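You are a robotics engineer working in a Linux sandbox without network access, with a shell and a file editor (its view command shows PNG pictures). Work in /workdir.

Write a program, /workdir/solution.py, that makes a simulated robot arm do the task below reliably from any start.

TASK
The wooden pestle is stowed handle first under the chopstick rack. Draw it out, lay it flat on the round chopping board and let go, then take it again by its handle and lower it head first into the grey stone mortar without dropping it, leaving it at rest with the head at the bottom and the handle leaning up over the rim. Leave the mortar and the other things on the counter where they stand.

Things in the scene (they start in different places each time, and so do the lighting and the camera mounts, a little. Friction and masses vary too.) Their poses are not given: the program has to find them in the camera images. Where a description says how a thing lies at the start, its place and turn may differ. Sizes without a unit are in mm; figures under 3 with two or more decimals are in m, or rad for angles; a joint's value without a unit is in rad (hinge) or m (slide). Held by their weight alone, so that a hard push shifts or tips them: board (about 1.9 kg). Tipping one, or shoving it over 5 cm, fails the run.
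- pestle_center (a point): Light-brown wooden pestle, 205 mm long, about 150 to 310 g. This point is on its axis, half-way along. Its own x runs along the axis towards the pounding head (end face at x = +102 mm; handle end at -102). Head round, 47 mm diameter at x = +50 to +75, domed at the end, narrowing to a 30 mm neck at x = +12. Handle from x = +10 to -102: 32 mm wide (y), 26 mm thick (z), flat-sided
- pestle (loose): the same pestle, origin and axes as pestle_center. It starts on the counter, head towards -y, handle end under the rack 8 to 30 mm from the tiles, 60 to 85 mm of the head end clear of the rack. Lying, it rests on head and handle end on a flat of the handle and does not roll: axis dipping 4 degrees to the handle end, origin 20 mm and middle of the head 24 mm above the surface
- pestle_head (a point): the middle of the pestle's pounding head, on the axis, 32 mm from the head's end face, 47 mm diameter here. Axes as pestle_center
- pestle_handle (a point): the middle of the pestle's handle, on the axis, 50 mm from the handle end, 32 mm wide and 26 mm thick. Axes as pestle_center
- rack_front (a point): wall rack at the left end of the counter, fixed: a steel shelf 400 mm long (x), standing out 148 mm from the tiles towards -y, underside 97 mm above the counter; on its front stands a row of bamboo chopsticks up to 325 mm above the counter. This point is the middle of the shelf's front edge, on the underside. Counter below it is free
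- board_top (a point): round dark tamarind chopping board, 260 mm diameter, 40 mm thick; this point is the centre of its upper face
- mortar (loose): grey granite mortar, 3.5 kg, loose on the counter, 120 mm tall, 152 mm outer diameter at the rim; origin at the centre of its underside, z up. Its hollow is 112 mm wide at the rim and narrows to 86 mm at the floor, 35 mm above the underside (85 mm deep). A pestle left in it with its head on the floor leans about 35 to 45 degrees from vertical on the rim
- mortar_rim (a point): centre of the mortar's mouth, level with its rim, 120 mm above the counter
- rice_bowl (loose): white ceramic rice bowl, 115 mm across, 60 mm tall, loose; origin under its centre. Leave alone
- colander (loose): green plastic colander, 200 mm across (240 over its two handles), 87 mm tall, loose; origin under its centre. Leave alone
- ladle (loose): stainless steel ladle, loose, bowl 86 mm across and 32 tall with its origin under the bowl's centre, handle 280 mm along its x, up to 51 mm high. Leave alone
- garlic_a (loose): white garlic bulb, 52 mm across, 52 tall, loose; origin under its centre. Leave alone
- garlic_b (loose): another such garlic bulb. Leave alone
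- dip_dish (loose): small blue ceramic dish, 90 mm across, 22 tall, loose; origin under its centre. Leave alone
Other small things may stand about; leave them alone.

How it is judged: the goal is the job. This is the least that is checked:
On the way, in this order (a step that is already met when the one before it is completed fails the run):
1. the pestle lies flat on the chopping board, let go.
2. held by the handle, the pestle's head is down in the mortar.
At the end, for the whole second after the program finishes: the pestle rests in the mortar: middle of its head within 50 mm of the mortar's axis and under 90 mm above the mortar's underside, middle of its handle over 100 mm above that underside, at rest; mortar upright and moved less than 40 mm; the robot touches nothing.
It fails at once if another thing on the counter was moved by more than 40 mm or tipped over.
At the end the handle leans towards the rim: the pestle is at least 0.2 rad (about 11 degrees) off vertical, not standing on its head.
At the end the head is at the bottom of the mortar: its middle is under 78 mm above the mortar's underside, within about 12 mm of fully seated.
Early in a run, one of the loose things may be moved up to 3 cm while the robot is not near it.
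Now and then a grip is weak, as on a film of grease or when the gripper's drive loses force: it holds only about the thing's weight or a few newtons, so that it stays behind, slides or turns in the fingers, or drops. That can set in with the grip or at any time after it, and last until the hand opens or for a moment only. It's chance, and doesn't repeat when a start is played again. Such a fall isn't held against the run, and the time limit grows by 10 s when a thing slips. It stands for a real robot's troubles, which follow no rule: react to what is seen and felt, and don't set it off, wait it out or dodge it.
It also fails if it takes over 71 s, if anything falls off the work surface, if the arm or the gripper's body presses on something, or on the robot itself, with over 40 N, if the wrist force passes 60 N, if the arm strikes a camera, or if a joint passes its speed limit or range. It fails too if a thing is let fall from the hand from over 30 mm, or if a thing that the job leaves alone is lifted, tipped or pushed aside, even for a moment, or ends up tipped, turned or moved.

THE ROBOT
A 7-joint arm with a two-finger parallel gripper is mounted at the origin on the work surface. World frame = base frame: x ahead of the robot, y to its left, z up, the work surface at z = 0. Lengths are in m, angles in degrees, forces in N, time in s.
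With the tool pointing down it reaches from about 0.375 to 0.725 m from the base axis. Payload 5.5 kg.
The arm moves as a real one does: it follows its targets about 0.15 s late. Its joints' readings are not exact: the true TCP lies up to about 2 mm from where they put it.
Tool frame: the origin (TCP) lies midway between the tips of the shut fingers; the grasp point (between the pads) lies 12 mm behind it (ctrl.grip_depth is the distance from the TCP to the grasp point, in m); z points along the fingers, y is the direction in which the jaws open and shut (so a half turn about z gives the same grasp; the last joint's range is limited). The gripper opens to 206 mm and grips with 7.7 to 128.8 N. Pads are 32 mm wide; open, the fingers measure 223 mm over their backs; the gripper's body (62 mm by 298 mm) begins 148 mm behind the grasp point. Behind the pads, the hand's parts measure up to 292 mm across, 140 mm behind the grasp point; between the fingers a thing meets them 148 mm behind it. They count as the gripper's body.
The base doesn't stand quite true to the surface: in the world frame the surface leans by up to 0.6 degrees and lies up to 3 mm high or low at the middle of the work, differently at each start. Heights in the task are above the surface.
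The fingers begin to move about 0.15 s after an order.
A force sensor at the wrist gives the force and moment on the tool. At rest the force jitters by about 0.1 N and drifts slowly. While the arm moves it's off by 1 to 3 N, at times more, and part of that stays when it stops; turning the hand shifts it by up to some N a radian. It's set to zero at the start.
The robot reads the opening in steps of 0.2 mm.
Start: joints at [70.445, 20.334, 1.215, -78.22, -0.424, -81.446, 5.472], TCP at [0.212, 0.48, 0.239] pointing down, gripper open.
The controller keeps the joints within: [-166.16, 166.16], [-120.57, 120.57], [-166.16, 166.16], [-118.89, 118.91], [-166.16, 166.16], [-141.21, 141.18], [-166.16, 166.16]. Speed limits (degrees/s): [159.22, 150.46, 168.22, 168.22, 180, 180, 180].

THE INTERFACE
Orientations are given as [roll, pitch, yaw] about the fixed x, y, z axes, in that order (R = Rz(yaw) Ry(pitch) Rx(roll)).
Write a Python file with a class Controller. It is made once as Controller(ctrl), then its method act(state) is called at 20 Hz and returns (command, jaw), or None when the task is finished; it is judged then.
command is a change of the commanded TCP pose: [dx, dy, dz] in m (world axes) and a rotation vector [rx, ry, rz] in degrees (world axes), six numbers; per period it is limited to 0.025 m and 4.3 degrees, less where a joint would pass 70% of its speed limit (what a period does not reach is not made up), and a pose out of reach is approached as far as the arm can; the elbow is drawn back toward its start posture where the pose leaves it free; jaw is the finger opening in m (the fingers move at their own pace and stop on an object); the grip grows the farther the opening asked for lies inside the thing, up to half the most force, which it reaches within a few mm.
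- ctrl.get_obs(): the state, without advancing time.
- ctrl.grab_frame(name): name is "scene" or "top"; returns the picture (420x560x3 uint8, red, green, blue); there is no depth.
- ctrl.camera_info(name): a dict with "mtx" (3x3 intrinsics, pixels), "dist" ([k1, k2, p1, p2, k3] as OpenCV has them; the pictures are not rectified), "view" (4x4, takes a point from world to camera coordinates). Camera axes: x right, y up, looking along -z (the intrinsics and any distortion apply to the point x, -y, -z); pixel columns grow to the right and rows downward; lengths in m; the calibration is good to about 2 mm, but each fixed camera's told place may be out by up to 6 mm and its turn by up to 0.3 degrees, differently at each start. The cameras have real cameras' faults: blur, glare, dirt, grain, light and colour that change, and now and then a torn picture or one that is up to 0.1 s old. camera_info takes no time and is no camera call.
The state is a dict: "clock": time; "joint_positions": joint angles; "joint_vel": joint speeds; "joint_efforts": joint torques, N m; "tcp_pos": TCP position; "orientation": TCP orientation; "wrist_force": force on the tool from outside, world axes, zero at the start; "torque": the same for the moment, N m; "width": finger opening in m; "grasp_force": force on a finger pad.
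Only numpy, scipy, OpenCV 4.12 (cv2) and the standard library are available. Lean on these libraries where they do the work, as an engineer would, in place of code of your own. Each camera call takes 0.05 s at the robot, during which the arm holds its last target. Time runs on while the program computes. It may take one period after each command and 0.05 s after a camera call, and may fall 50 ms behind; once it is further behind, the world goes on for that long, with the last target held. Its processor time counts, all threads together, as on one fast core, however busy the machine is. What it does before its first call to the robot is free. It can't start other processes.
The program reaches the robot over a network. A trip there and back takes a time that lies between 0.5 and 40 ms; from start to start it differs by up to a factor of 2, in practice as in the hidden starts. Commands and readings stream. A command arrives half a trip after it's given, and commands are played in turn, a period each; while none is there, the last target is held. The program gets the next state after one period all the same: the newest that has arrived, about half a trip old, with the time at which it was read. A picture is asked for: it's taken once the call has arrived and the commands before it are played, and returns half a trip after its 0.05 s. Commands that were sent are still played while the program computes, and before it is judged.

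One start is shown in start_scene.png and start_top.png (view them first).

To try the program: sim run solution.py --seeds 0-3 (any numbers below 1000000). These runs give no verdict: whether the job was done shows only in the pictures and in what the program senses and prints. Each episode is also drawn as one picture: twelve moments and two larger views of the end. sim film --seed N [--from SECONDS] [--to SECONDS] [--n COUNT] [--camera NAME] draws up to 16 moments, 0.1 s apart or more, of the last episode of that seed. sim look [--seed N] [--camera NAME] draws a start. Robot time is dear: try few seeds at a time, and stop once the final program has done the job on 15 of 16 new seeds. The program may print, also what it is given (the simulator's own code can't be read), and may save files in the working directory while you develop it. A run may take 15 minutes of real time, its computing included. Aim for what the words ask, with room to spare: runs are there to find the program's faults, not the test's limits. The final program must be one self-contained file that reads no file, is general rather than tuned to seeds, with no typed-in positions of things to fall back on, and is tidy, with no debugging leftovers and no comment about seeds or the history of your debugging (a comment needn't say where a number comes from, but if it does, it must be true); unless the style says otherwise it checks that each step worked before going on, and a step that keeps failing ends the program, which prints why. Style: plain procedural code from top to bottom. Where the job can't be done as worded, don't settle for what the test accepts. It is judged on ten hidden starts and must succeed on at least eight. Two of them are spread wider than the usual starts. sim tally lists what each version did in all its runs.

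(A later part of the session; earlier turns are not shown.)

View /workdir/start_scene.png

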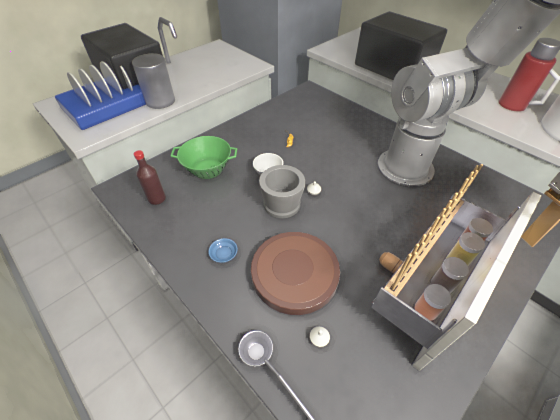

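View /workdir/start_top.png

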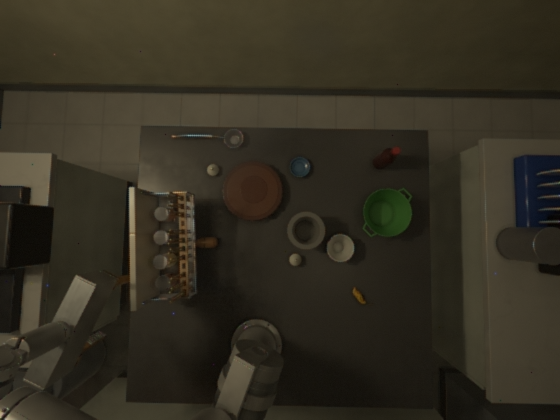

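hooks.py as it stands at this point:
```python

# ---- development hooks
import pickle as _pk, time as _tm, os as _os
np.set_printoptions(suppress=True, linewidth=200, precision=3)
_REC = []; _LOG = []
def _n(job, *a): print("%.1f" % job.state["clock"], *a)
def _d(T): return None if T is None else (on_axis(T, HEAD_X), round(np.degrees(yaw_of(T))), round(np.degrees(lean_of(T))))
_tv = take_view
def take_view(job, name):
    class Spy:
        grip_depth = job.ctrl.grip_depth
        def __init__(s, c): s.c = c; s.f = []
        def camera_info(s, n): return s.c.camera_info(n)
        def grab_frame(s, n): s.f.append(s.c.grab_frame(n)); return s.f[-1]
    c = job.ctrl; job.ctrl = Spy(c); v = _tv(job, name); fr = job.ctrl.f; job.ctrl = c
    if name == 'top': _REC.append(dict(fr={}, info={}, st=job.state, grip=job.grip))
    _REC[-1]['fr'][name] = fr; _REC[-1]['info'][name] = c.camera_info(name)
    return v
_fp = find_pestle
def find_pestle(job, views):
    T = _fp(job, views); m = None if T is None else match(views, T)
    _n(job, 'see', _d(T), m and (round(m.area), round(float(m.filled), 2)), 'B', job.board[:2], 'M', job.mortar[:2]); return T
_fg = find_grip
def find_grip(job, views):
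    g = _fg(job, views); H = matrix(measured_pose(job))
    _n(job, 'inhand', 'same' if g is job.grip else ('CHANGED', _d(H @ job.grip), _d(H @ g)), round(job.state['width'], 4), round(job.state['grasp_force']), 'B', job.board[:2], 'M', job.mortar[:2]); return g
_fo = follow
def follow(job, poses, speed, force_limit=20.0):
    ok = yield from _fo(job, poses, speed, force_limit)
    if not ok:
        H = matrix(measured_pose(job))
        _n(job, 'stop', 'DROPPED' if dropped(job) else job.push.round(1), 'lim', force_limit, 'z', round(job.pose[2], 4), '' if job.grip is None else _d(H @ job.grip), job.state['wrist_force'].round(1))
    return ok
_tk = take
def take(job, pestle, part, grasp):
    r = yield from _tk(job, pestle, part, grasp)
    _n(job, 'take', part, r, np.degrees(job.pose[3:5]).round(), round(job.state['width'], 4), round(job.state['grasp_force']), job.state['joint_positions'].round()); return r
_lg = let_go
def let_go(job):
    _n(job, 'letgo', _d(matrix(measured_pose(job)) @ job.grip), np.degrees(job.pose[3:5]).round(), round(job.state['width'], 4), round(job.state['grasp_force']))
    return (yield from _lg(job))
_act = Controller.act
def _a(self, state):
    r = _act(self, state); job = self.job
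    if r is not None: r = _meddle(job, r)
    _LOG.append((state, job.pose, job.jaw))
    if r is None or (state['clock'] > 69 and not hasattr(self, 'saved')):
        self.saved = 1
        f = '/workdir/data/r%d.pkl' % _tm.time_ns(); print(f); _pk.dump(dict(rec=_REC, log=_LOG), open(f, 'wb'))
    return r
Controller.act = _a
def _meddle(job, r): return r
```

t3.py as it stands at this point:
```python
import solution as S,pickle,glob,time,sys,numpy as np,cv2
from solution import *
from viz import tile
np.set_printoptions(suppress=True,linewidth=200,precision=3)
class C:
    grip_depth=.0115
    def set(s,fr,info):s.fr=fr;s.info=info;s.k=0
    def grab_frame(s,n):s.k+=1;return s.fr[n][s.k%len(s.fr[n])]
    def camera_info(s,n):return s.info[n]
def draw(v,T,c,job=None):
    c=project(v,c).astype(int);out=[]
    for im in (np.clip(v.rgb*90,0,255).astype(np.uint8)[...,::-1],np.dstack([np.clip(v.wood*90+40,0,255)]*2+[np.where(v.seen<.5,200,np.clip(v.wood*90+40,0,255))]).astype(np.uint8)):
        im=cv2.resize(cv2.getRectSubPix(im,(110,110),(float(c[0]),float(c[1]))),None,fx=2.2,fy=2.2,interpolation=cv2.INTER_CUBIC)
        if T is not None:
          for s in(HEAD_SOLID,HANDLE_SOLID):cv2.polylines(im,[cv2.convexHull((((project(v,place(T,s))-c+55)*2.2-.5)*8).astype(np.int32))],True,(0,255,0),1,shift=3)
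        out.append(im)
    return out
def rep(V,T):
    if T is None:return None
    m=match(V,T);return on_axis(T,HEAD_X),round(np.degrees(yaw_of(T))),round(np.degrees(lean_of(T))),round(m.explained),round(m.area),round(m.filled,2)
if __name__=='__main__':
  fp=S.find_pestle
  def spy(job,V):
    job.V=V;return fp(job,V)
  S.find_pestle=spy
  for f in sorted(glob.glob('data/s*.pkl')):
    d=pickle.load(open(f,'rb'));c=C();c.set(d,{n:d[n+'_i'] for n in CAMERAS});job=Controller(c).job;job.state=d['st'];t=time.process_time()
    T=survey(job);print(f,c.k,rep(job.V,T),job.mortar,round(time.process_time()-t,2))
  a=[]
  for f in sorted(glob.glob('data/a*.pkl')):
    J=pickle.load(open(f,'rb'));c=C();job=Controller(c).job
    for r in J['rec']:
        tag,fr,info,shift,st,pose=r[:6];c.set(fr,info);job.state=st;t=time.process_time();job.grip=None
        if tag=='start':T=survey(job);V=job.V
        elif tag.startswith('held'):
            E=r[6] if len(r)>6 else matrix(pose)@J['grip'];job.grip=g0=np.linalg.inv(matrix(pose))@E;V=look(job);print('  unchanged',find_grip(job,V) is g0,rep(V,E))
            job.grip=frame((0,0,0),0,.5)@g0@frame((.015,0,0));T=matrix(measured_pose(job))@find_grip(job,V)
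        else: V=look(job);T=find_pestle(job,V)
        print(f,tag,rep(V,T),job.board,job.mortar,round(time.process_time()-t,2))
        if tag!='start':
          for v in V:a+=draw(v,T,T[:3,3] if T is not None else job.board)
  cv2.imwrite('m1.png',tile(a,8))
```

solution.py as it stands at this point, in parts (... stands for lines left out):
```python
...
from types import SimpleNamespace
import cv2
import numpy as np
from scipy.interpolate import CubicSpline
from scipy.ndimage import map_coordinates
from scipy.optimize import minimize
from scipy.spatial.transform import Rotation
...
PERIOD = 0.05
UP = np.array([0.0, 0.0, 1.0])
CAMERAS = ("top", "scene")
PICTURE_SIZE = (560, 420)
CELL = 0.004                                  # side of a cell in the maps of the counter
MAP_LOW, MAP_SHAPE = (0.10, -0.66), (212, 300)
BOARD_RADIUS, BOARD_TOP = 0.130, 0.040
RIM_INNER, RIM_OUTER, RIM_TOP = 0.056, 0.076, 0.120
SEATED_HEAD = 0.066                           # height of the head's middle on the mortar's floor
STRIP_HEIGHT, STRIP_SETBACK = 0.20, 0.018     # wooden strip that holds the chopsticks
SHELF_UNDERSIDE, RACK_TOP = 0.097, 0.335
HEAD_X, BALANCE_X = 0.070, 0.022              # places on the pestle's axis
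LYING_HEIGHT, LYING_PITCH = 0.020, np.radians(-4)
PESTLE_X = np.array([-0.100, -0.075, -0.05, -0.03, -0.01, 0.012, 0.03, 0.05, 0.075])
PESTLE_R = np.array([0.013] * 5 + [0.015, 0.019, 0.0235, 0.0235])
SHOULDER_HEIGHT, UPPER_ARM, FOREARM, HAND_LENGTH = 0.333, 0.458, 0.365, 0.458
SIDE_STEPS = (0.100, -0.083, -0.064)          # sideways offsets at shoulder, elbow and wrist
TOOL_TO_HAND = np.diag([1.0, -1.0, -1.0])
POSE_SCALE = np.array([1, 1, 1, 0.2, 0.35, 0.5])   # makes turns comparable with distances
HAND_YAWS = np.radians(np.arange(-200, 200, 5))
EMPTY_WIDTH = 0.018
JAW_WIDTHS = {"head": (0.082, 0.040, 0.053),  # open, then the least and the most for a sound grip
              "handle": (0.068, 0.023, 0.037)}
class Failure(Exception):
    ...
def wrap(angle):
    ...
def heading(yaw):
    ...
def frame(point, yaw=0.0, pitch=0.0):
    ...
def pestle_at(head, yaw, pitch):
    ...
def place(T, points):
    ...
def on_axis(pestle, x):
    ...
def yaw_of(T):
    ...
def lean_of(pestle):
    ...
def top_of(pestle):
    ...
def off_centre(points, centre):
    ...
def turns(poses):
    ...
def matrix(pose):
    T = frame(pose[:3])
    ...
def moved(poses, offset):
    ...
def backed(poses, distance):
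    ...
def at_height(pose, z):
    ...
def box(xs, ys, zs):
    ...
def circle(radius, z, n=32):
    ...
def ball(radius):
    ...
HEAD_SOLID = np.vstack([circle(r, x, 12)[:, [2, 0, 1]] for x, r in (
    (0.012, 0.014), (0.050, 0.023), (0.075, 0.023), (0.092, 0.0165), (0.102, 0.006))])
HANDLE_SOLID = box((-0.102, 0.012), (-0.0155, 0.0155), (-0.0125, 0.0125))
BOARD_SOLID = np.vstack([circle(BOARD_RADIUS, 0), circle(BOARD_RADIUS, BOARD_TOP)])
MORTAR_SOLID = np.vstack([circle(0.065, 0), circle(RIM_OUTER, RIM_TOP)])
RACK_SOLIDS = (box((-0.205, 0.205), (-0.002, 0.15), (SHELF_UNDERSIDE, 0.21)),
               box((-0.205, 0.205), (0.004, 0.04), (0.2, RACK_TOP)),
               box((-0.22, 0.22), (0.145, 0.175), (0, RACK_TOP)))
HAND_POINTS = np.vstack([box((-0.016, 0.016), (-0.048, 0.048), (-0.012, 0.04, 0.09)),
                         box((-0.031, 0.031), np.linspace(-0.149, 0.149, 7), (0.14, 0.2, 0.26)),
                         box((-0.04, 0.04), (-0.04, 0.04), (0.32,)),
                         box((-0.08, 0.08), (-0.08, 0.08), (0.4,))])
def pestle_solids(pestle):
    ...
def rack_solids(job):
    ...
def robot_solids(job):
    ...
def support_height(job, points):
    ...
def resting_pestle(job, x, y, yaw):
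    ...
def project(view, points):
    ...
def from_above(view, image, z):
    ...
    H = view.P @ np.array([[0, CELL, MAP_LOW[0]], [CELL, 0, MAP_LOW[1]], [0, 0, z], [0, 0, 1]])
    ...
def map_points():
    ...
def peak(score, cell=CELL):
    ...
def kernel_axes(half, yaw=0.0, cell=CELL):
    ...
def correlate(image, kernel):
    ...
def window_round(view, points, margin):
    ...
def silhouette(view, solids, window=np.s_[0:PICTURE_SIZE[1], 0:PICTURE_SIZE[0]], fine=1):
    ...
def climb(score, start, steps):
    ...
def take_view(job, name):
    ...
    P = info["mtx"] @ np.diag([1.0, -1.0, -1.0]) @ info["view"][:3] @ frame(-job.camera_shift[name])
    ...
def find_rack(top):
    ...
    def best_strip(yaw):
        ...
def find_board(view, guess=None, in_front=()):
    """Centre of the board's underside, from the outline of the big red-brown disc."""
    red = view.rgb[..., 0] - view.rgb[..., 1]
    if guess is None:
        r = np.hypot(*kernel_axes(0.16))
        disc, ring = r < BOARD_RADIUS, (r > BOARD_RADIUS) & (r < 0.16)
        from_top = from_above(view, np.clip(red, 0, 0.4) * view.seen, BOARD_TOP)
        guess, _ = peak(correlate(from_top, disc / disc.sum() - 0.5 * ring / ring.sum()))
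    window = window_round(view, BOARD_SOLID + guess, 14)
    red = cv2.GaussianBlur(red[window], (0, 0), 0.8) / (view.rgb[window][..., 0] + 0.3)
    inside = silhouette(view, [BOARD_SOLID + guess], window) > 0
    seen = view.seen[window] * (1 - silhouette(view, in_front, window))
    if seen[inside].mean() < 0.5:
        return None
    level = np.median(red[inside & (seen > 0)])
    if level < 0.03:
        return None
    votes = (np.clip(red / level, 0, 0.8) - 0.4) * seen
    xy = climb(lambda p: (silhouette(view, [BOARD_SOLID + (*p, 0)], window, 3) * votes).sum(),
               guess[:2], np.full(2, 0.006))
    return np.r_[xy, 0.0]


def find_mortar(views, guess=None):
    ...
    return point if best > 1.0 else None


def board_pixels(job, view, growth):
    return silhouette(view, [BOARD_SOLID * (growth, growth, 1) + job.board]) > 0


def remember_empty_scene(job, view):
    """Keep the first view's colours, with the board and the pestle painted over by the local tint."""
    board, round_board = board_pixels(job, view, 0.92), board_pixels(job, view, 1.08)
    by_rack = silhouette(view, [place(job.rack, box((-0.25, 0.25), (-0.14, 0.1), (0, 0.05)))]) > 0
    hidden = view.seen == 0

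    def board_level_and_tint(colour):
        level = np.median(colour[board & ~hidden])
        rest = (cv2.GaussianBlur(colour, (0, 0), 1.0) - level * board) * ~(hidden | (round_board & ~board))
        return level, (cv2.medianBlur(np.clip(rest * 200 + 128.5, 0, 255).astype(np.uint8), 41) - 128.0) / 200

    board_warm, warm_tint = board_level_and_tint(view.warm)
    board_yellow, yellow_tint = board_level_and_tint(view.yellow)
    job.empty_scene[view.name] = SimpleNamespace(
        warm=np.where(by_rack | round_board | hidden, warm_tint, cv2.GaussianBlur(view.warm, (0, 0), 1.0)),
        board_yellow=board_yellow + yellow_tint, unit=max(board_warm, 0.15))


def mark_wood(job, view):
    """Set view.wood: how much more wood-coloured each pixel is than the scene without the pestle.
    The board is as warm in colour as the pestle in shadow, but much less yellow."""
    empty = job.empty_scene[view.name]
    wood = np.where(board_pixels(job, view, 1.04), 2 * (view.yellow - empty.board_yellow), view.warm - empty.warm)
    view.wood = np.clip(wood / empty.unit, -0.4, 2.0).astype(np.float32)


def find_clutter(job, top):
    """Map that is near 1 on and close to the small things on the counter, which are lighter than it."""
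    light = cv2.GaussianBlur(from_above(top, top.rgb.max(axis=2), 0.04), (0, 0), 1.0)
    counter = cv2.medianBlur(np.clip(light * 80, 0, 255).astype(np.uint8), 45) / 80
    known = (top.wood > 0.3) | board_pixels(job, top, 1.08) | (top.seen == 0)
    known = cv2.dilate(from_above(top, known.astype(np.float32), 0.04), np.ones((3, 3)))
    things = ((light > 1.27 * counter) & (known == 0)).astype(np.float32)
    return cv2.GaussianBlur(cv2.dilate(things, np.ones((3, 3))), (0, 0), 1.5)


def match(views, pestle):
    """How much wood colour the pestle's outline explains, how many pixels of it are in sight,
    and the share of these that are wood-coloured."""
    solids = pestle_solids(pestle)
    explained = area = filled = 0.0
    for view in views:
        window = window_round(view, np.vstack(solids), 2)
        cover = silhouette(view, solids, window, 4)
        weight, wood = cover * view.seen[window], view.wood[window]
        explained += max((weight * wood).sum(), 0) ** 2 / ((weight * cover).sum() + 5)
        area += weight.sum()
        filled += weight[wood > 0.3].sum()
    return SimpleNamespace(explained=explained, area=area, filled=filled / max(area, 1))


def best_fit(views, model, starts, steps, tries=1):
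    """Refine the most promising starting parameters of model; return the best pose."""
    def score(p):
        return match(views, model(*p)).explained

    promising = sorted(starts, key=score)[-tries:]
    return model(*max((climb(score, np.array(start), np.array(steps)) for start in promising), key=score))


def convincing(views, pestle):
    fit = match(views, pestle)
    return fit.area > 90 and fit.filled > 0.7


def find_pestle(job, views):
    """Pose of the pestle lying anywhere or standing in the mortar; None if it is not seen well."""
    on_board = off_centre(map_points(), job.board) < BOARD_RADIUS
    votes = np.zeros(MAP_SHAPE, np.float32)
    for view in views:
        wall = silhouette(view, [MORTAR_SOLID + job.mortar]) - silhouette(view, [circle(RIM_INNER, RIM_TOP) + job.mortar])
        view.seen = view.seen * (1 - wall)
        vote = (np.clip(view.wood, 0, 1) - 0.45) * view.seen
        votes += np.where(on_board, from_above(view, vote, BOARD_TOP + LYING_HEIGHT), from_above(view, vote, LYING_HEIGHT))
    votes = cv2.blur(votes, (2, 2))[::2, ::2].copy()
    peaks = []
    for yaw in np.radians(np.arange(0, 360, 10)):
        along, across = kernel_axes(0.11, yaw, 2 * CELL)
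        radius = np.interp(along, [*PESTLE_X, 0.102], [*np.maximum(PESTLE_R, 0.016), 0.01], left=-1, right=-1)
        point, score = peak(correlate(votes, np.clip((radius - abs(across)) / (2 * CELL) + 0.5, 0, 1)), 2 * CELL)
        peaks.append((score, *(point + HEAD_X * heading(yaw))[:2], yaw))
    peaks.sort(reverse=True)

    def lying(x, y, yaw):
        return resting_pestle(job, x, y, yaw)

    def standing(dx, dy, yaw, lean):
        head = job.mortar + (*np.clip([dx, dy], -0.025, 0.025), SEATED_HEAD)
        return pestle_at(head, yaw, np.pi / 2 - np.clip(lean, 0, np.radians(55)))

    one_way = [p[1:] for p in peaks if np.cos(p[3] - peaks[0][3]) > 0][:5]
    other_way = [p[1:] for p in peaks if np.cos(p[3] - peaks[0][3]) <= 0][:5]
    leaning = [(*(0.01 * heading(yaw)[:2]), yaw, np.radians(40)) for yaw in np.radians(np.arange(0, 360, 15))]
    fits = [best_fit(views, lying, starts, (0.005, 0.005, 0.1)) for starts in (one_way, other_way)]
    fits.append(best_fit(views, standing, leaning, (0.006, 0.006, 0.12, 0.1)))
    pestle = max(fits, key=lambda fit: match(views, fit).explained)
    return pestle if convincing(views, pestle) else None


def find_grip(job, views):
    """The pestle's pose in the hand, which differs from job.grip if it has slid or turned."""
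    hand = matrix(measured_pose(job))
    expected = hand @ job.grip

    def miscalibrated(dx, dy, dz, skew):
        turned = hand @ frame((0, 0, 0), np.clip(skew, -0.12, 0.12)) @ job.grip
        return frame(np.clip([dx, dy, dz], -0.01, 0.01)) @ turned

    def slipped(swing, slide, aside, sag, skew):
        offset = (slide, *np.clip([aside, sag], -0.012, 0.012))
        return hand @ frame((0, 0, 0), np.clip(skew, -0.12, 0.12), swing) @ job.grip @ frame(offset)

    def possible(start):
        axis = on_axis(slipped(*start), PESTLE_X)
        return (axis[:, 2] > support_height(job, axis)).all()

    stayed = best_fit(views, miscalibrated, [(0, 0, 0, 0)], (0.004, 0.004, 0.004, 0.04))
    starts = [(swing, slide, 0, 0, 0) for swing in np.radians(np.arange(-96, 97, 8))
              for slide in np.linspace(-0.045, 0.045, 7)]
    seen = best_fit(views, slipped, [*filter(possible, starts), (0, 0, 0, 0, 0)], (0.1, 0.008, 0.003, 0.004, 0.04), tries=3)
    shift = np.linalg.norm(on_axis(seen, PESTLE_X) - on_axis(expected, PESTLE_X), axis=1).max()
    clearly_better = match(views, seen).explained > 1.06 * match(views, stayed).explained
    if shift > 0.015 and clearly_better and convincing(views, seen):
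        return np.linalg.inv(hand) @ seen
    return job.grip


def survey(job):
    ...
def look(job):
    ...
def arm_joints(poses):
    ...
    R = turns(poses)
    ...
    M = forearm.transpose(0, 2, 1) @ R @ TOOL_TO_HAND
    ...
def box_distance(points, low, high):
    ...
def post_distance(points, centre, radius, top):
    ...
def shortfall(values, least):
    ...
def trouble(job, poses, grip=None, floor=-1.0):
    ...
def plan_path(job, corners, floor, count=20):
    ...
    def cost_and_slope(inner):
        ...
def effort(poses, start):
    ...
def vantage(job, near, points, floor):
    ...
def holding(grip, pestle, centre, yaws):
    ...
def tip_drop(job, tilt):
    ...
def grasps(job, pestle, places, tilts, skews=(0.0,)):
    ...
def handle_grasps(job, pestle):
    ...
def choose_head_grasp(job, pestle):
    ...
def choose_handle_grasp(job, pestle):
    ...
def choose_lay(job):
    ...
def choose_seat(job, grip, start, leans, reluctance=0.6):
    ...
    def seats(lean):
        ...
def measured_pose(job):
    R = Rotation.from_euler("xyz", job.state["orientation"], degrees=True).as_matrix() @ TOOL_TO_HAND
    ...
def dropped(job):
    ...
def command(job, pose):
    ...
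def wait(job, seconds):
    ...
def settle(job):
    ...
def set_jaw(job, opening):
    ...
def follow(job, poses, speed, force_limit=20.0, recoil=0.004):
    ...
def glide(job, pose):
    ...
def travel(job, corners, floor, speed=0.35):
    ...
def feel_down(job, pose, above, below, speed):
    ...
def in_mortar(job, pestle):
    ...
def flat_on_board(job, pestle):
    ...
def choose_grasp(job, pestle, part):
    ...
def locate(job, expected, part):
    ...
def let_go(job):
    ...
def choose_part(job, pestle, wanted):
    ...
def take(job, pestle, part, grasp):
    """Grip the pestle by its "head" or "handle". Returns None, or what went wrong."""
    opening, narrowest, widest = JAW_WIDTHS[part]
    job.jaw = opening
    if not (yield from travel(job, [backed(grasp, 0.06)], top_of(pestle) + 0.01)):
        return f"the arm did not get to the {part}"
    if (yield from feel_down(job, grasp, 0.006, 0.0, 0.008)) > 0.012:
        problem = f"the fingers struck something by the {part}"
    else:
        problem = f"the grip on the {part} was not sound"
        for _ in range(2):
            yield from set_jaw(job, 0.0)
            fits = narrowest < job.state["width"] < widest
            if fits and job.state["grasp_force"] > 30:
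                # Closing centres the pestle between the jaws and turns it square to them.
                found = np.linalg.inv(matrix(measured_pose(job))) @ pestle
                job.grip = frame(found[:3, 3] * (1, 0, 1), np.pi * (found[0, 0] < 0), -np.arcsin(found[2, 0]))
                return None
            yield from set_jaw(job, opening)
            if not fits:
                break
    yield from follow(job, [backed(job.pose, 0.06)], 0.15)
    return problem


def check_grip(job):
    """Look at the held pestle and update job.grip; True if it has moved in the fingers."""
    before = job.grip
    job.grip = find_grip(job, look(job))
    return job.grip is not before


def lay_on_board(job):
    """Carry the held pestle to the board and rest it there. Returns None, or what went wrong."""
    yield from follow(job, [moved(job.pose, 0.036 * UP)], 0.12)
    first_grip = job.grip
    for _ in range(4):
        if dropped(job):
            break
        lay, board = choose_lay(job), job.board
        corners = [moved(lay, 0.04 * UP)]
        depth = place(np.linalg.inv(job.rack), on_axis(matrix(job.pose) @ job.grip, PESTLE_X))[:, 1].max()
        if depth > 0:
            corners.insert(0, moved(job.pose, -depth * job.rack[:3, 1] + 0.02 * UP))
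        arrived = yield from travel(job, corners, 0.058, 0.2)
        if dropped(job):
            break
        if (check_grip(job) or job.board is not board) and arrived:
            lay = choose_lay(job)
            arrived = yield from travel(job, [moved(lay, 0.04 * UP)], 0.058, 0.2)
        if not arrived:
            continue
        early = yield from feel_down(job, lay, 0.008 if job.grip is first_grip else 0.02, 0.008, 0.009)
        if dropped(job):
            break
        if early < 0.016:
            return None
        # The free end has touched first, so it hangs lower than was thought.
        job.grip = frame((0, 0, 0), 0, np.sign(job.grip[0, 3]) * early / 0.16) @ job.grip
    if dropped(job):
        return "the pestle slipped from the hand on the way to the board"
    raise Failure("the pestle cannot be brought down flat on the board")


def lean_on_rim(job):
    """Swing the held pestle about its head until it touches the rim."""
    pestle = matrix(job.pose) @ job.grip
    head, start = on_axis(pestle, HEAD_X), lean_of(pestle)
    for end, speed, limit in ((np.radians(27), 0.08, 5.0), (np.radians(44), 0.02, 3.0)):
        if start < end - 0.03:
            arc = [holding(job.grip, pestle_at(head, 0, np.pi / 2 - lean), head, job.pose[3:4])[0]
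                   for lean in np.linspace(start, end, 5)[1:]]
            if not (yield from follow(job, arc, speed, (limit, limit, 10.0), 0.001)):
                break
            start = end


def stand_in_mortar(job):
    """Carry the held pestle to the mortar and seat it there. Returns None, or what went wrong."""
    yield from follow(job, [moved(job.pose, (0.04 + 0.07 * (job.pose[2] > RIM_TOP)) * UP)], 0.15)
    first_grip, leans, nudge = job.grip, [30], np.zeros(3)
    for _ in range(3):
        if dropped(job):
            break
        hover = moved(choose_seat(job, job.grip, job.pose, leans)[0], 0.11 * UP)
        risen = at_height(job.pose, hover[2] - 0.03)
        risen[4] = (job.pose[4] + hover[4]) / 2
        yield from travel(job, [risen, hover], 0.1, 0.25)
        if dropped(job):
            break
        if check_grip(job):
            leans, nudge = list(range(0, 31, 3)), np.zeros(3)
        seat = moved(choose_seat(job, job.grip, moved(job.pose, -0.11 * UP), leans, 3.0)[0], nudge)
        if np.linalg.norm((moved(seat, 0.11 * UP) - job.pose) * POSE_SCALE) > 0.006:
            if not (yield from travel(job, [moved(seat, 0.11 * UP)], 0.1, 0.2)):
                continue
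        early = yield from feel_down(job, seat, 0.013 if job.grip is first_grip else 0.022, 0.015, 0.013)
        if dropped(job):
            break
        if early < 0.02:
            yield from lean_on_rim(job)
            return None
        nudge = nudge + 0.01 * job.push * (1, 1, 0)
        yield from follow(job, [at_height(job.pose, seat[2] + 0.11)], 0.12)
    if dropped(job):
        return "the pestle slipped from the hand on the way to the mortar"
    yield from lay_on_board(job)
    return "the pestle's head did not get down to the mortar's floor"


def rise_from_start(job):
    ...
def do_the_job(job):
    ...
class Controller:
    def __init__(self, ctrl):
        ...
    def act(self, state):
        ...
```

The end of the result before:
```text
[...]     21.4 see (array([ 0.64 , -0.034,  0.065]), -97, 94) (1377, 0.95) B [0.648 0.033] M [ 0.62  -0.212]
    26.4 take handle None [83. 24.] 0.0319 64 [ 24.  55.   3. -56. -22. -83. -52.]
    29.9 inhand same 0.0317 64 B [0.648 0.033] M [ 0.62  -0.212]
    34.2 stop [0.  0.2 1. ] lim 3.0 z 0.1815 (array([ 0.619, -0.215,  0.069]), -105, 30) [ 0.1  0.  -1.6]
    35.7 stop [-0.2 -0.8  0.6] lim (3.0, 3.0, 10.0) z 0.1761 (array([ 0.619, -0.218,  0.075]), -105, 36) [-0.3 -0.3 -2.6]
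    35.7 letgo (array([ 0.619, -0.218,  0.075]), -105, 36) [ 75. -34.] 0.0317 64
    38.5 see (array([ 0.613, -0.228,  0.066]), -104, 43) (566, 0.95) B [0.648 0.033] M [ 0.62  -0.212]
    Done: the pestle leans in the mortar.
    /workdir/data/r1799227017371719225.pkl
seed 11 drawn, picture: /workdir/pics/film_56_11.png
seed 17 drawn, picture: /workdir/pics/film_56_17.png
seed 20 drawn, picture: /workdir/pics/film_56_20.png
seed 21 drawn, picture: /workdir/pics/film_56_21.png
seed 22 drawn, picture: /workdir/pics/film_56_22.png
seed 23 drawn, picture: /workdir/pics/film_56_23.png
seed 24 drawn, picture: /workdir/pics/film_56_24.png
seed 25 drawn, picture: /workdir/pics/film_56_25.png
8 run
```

```bash
cd /workdir; cat > t5.py <<'E'
from t3 import *
a=[];cv=S.convincing
for f,ks in (('e011',[2]),('e024',[4]),('e016',[6,7,8])):
    R=pickle.load(open('data/%s.pkl'%f,'rb'))['rec'];c=C();job=Controller(c).job
    for k,r in enumerate(R):
        c.set(r['fr'],r['info']);job.state=r['st'];job.grip=r['grip']
        if k==0:survey(job);continue
        V=look(job)
        if k in ks:
            if job.grip is not None:T=matrix(measured_pose(job))@job.grip
            else:
                S.convincing=lambda v,p:True;T=find_pestle(job,V);S.convincing=cv
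            print(f,k,rep(V,T))
            for v in V:a+=[cv2.resize(x,None,fx=1.6,fy=1.6) for x in draw(v,T,T[:3,3])]
cv2.imwrite('m1.png',tile(a,4))
E
python3 t5.py
```

View /workdir/m1.png

```text
e011 2 (array([ 0.493, -0.037,  0.105]), -125, 94, 574, 669, np.float32(0.56))
e024 4 (array([ 0.451, -0.341,  0.176]), -100, 30, 460, 406, np.float32(0.84))
e016 6 (array([0.653, 0.073, 0.065]), 93, 94, 2089, 1372, np.float32(0.69))
e016 7 (array([ 0.671, -0.065,  0.066]), 65, 61, 915, 928, np.float32(0.69))
e016 8 (array([ 0.589, -0.266,  0.066]), -113, 44, 1104, 539, np.float32(0.97))
```

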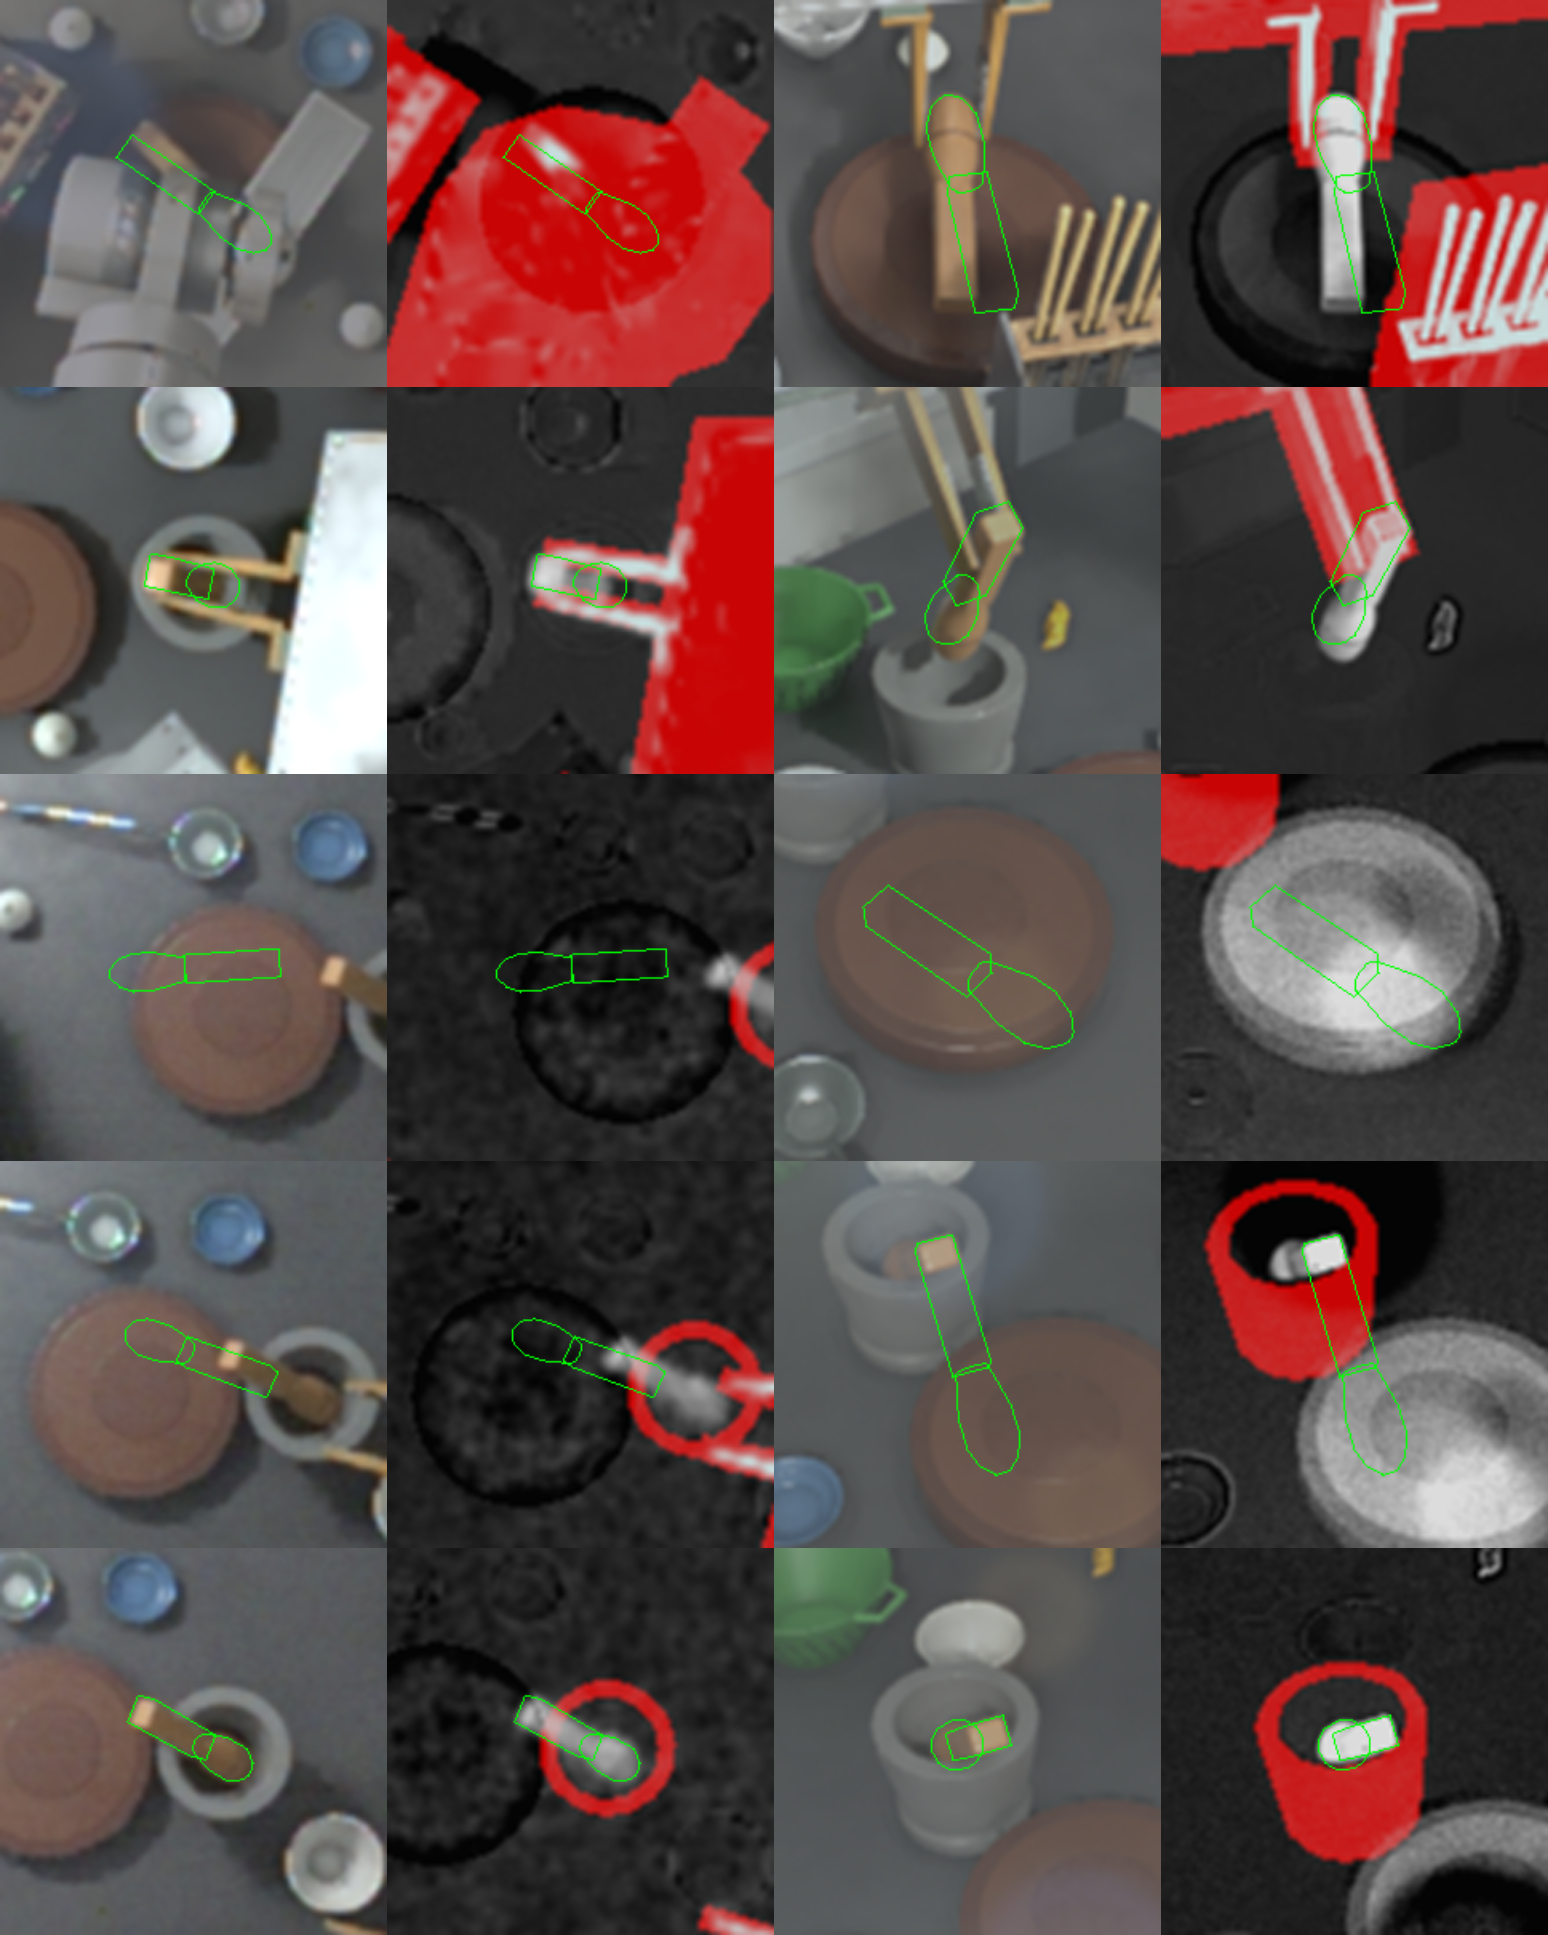

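```bash
cd /workdir; python3 - <<'E'
s=open('solution.py').read()
def sub(a,b,new):
    global s
    i=s.index(a);j=s.index(b,i);s=s[:i]+new+s[j:]
def rep(a,b):
    global s
    assert a in s,a
    s=s.replace(a,b)
sub("def remember_empty_scene","def find_clutter",'''def without_glare(job, view, colour, board_level):
    """The colour less the board's share and less broad casts, which come and go with glare."""
    board = board_pixels(job, view, 1.0)
    unsure = (view.seen == 0) | (board_pixels(job, view, 1.08) & ~board_pixels(job, view, 0.92))
    rest = cv2.GaussianBlur(colour, (0, 0), 1.0) - board_level * board
    levels = np.clip(rest * 200 + 128.5, 0, 255).astype(np.uint8)
    rough = cv2.medianBlur(np.where(unsure, np.uint8(128), levels), 51)
    cast = (cv2.medianBlur(np.where(unsure, rough, levels), 51).astype(np.float32) - 128) / 200
    return colour - board_level * board - cast


def remember_empty_scene(job, view):
    """Keep the first view's colours, leaving out the robot, the board and the place of the pestle."""
    board = board_pixels(job, view, 0.92) & (view.seen > 0)
    board_warm, board_yellow = np.median(view.warm[board]), np.median(view.yellow[board])
    by_rack = silhouette(view, [place(job.rack, box((-0.25, 0.25), (-0.14, 0.1), (0, 0.05)))]) > 0
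    kept = ~by_rack & ~board_pixels(job, view, 1.08) & (view.seen > 0)
    warm = cv2.GaussianBlur(without_glare(job, view, view.warm, board_warm), (0, 0), 1.0)
    job.empty_scene[view.name] = SimpleNamespace(
        warm=np.maximum(warm, 0) * kept, board_warm=board_warm, board_yellow=board_yellow)


def mark_wood(job, view):
    """Set view.wood: how much more wood-coloured each pixel is than the scene without the pestle.
    The board is as warm in colour as the pestle in shadow, but much less yellow."""
    empty = job.empty_scene[view.name]
    wood = np.where(board_pixels(job, view, 1.04),
                    2 * without_glare(job, view, view.yellow, empty.board_yellow),
                    without_glare(job, view, view.warm, empty.board_warm) - empty.warm)
    view.wood = np.clip(wood / max(empty.board_warm, 0.2), -0.4, 2.0).astype(np.float32)


''')
sub("def match(views","def best_fit",'''def outline_pixels(view, pestle):
    """Round the pestle: how much of each pixel it covers, how much of that is in sight, and the wood."""
    solids = pestle_solids(pestle)
    window = window_round(view, np.vstack(solids), 2)
    cover = silhouette(view, solids, window, 4)
    return cover, cover * view.seen[window], view.wood[window]


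def explained(views, pestle):
    """How much of the wood colour a pestle at this pose accounts for (a matched filter)."""
    total = 0.0
    for view in views:
        cover, in_sight, wood = outline_pixels(view, pestle)
        total += max((in_sight * wood).sum(), 0) ** 2 / ((in_sight * cover).sum() + 5)
    return total


def convincing(views, pestle):
    """Enough of the outline is in sight and wood-coloured, and neither camera contradicts it."""
    pixels = [outline_pixels(view, pestle) for view in views]
    area = np.array([in_sight.sum() for _, in_sight, _ in pixels])
    filled = np.array([in_sight[wood > 0.3].sum() for _, in_sight, wood in pixels])
    return area.sum() > 90 and filled.sum() > 0.7 * area.sum() and (filled > 0.45 * area - 25).all()


''')
sub("def convincing(views, pestle):\n    fit = match","def find_pestle","")
rep("match(views, model(*p)).explained","explained(views, model(*p))")
rep('''    pestle = max(fits, key=lambda fit: match(views, fit).explained)
    return pestle if convincing(views, pestle) else None''','''    return max((fit for fit in fits if convincing(views, fit)), key=lambda fit: explained(views, fit), default=None)''')
sub("    def possible(start)","    stayed = best_fit","")
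rep("[*filter(possible, starts), (0, 0, 0, 0, 0)]","starts")
rep("match(views, seen).explained > 1.06 * match(views, stayed).explained","explained(views, seen) > 1.06 * explained(views, stayed)")
rep("shift > 0.015","shift > 0.02");rep("-0.01, 0.01)) @ turned","-0.012, 0.012)) @ turned")
sub("                # Closing centres","                return None","                job.grip = np.linalg.inv(matrix(measured_pose(job))) @ pestle\n")
sub("def check_grip","def lean_on_rim",'''def lay_on_board(job):
    """Carry the held pestle to the board and rest it there. Returns None, or what went wrong."""
    yield from follow(job, [moved(job.pose, 0.036 * UP)], 0.12)
    for _ in range(5):
        if dropped(job):
            break
        lay, board = choose_lay(job), job.board
        corners = [moved(lay, 0.04 * UP)]
        depth = place(np.linalg.inv(job.rack), on_axis(matrix(job.pose) @ job.grip, PESTLE_X))[:, 1].max()
        if depth > 0:
            corners.insert(0, moved(job.pose, -depth * job.rack[:3, 1] + 0.02 * UP))
        if not (yield from travel(job, corners, 0.058, 0.2)):
            continue
        # From here the cameras show that the pestle has slipped but not well by how much,
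        # so a slip only calls for more care, and is then measured by touch.
        slipped = find_grip(job, look(job)) is not job.grip
        if job.board is not board:
            lay = moved(lay, job.board - board)
            if not (yield from travel(job, [moved(lay, 0.04 * UP)], 0.058, 0.2)):
                continue
        early = yield from feel_down(job, lay, 0.024 if slipped else 0.01, 0.008, 0.01)
        if dropped(job):
            break
        if early < 0.016:
            return None
        # The free end has touched first, so it hangs lower than was thought.
        job.grip = frame((0, 0, 0), 0, np.sign(job.grip[0, 3]) * early / 0.16) @ job.grip
    if dropped(job):
        return "the pestle slipped from the hand on the way to the board"
    raise Failure("the pestle cannot be brought down flat on the board")


''')
rep('''        if check_grip(job):
            leans, nudge = list(range(0, 31, 3)), np.zeros(3)
''','''        seen_grip = find_grip(job, look(job))
        if seen_grip is not job.grip:
            # It has slipped: take it in at about the lean it has, which also suits one hanging loose.
            job.grip, leans, nudge = seen_grip, list(range(0, 31, 3)), np.zeros(3)
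''')
open('solution.py','w').write(s)
s=open('hooks.py').read()
s=s.replace("m = None if T is None else match(views, T)","m = None if T is None else [(round(a.sum()), round(float(a[w > .3].sum() / max(a.sum(), 1)), 2)) for _, a, w in (outline_pixels(v, T) for v in views)]").replace("m and (round(m.area), round(float(m.filled), 2))","m")
open('hooks.py','w').write(s)
s=open('t3.py').read()
s=s.replace("m=match(V,T);","").replace("round(m.explained),round(m.area),round(m.filled,2)","[(round(a.sum()), round(float(a[w > .3].sum() / max(a.sum(), 1)), 2)) for _, a, w in (outline_pixels(v, T) for v in V)]")
open('t3.py','w').write(s)
E
cat > t6.py <<'E'
from t3 import *
for f in sorted(glob.glob('data/[bcde]0*.pkl'))[int(sys.argv[1])::4]:
    R=pickle.load(open(f,'rb'))['rec'];c=C();job=Controller(c).job;o=[]
    for k,r in enumerate(R):
        c.set(r['fr'],r['info']);job.state=r['st'];job.grip=r['grip'];t=time.process_time()
        if k==0:survey(job);continue
        V=look(job)
        if job.grip is None:
            x=rep(V,find_pestle(job,V));o.append('NONE' if x is None else '%d/%d:'%x[1:3]+','.join('%.2f'%b for a,b in x[3] if a>60))
        else:
            g=find_grip(job,V);o.append('same' if g is job.grip else 'CHG%d'%np.degrees(lean_of(matrix(measured_pose(job))@g)))
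    print(f[5:9],*o,round(time.process_time()-t,2))
E
for i in 0 1 2 3; do python3 t6.py $i > mk$i.log 2>&1 & done; wait; sort mk?.log; python3 t3.py | head -20 | cut -c1-120
```

```text
b000 -107/94:0.99,0.99 same -91/94:0.97,0.87 same -100/43:1.00,0.84 0.59
b001 -106/94:0.99 same -118/94:0.99,0.96 same -136/44:1.00,0.87 0.49
b003 -84/94:1.00,0.99 same -96/94:0.99,0.95 same -115/41:0.99,0.83 0.57
b004 -67/94:1.00,0.97 same -77/94:1.00,0.96 same -111/44:1.00,0.75 0.48
b005 -89/94:0.92,0.99 same -92/94:0.99,0.95 same -102/44:0.99,0.94 0.48
b006 -112/94:1.00 same -126/94:0.99,0.94 same -128/42:1.00,0.87 0.49
b008 -97/94:0.97,0.99 same -102/94:0.99,0.93 same -111/43:1.00,0.81 0.45
b010 -71/94:1.00,0.98 same -75/94:0.99,0.94 same -81/44:1.00,0.94 0.46
b012 -80/94:1.00,0.99 same -67/94:0.98,0.95 same -108/42:0.99,0.94 0.52
c007 -107/94:1.00,0.98 same -112/94:0.97,0.85 same -101/42:1.00,0.90 0.47
c013 -80/94:0.64,0.99 -78/94:0.69,0.99 same -69/94:0.99,0.92 same -108/43:1.00,0.87 0.48
c014 -74/94:0.97,0.98 -73/94:0.98,0.96 same -84/94:1.00,0.95 same -115/42:0.99,0.82 0.55
c015 -91/94:1.00 same -90/94:1.00,0.94 CHG4 71/41:0.99,0.93 0.54
d010 -71/94:1.00,0.99 -99/106:0.98,0.96 same -89/94:0.99,0.93 same -94/43:0.99,0.93 0.4
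d016 -60/94:0.99,0.96 CHG106 same same same same same 0.38
d017 -76/94:1.00,0.98 same -74/94:1.00,0.75 -71/94:0.98,0.82 same -116/42:1.00,0.67 0.55
d018 -101/94:0.99 same -118/94:0.98,0.95 30/94:1.00,0.97 same 40/45:0.98,0.95 0.52
d019 -92/94:1.00 same -112/94:0.99,0.91 same -123/43:1.00,0.94 same -124/43:1.00,0.94 0.49
e011 -135/94:0.99 CHG159 -113/94:0.95,0.91 same -131/40:1.00,0.89 0.53
e016 -59/94:0.98,0.96 -59/94:1.00,0.93 same -58/94:0.99,0.95 same -114/43:0.99,0.90 -114/43:0.99,0.90 -114/44:0.99,0.95 0.45
e017 -76/94:1.00,0.98 same -74/94:1.00,0.62 same -111/44:1.00,0.65 0.47
e020 -99/94:0.98 same -90/94:0.99,0.94 same -126/42:1.00,0.81 0.48
e021 -94/94:1.00,0.98 same -99/94:0.99,0.83 same -131/43:1.00,0.79 0.58
e022 -68/94:1.00,0.98 same -88/94:0.99,0.94 same -96/43:0.90,0.92 0.46
e023 -107/94:1.00,0.97 same -110/94:0.98,0.97 same -123/42:1.00,0.85 0.42
e024 -94/94:1.00 same -102/94:1.00,0.87 CHG23 -100/43:1.00,0.85 0.48
e025 -107/94:0.99,0.99 same -97/94:0.97,0.95 same -103/44:0.98,0.92 0.57
data/s00.pkl 9 (array([0.445, 0.312, 0.025]), -106, 94, [(214, 0.99), (387, 0.99)]) [ 0.58  -0.228  0.   ] 0.96
data/s01.pkl 6 (array([0.492, 0.235, 0.025]), -104, 94, [(184, 1.0), (0, 0.0)]) [ 0.48 -0.46  0.  ] 0.95
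data/s02.pkl 7 (array([0.449, 0.272, 0.025]), -131, 94, [(191, 1.0), (0, 0.0)]) [ 0.524 -0.296  0.   ] 0.89
data/s03.pkl 6 (array([0.473, 0.209, 0.025]), -88, 94, [(193, 1.0), (213, 0.99)]) [ 0.372 -0.232  0.   ] 0.93
data/s04.pkl 6 (array([0.566, 0.199, 0.025]), -69, 94, [(177, 1.0), (157, 0.96)]) [ 0.596 -0.276  0.   ] 0.89
data/s05.pkl 10 (array([0.611, 0.22 , 0.025]), -91, 94, [(197, 0.98), (309, 0.99)]) [ 0.604 -0.2    0.   ] 0.84
data/s06.pkl 8 (array([0.574, 0.236, 0.025]), -111, 94, [(192, 1.0), (0, 0.0)]) [ 0.62  -0.348  0.   ] 0.99
data/s07.pkl 6 (array([0.537, 0.301, 0.025]), -107, 94, [(199, 1.0), (396, 0.99)]) [ 0.512 -0.316  0.   ] 0.83
data/s08.pkl 6 (array([0.513, 0.281, 0.025]), -97, 94, [(198, 1.0), (141, 0.97)]) [ 0.56  -0.284  0.   ] 0.81
data/s09.pkl 7 (array([0.599, 0.237, 0.025]), -99, 94, [(195, 0.99), (0, 0.0)]) [ 0.324 -0.3    0.   ] 0.8
data/s10.pkl 6 (array([0.518, 0.236, 0.025]), -72, 94, [(189, 1.0), (366, 0.99)]) [ 0.388 -0.228  0.   ] 0.88
data/s11.pkl 6 (array([0.378, 0.267, 0.025]), -136, 94, [(198, 0.99), (0, 0.0)]) [ 0.584 -0.388  0.   ] 0.84
data/s12.pkl 6 (array([0.553, 0.231, 0.025]), -80, 94, [(199, 1.0), (301, 0.98)]) [ 0.596 -0.236  0.   ] 0.98
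data/s13.pkl 6 (array([0.549, 0.249, 0.025]), -79, 94, [(200, 1.0), (409, 0.99)]) [ 0.508 -0.332  0.   ] 0.84
data/s14.pkl 10 (array([0.555, 0.221, 0.025]), -74, 94, [(193, 1.0), (350, 0.98)]) [ 0.58  -0.316  0.   ] 0.81
data/s15.pkl 6 (array([0.492, 0.242, 0.025]), -90, 94, [(190, 1.0), (0, 0.0)]) [ 0.616 -0.356  0.   ] 0.9
data/s16.pkl 6 (array([0.503, 0.209, 0.025]), -59, 94, [(197, 0.99), (352, 0.97)]) [ 0.6   -0.248  0.   ] 0.85
data/s17.pkl 6 (array([0.438, 0.271, 0.025]), -76, 94, [(205, 1.0), (309, 0.98)]) [ 0.64  -0.256  0.   ] 0.84
data/s18.pkl 6 (array([0.457, 0.288, 0.025]), -101, 94, [(181, 0.99), (0, 0.0)]) [ 0.496 -0.396  0.   ] 0.82
data/s19.pkl 6 (array([0.413, 0.291, 0.025]), -93, 94, [(203, 1.0), (0, 0.0)]) [ 0.66 -0.22  0.  ] 0.86
```

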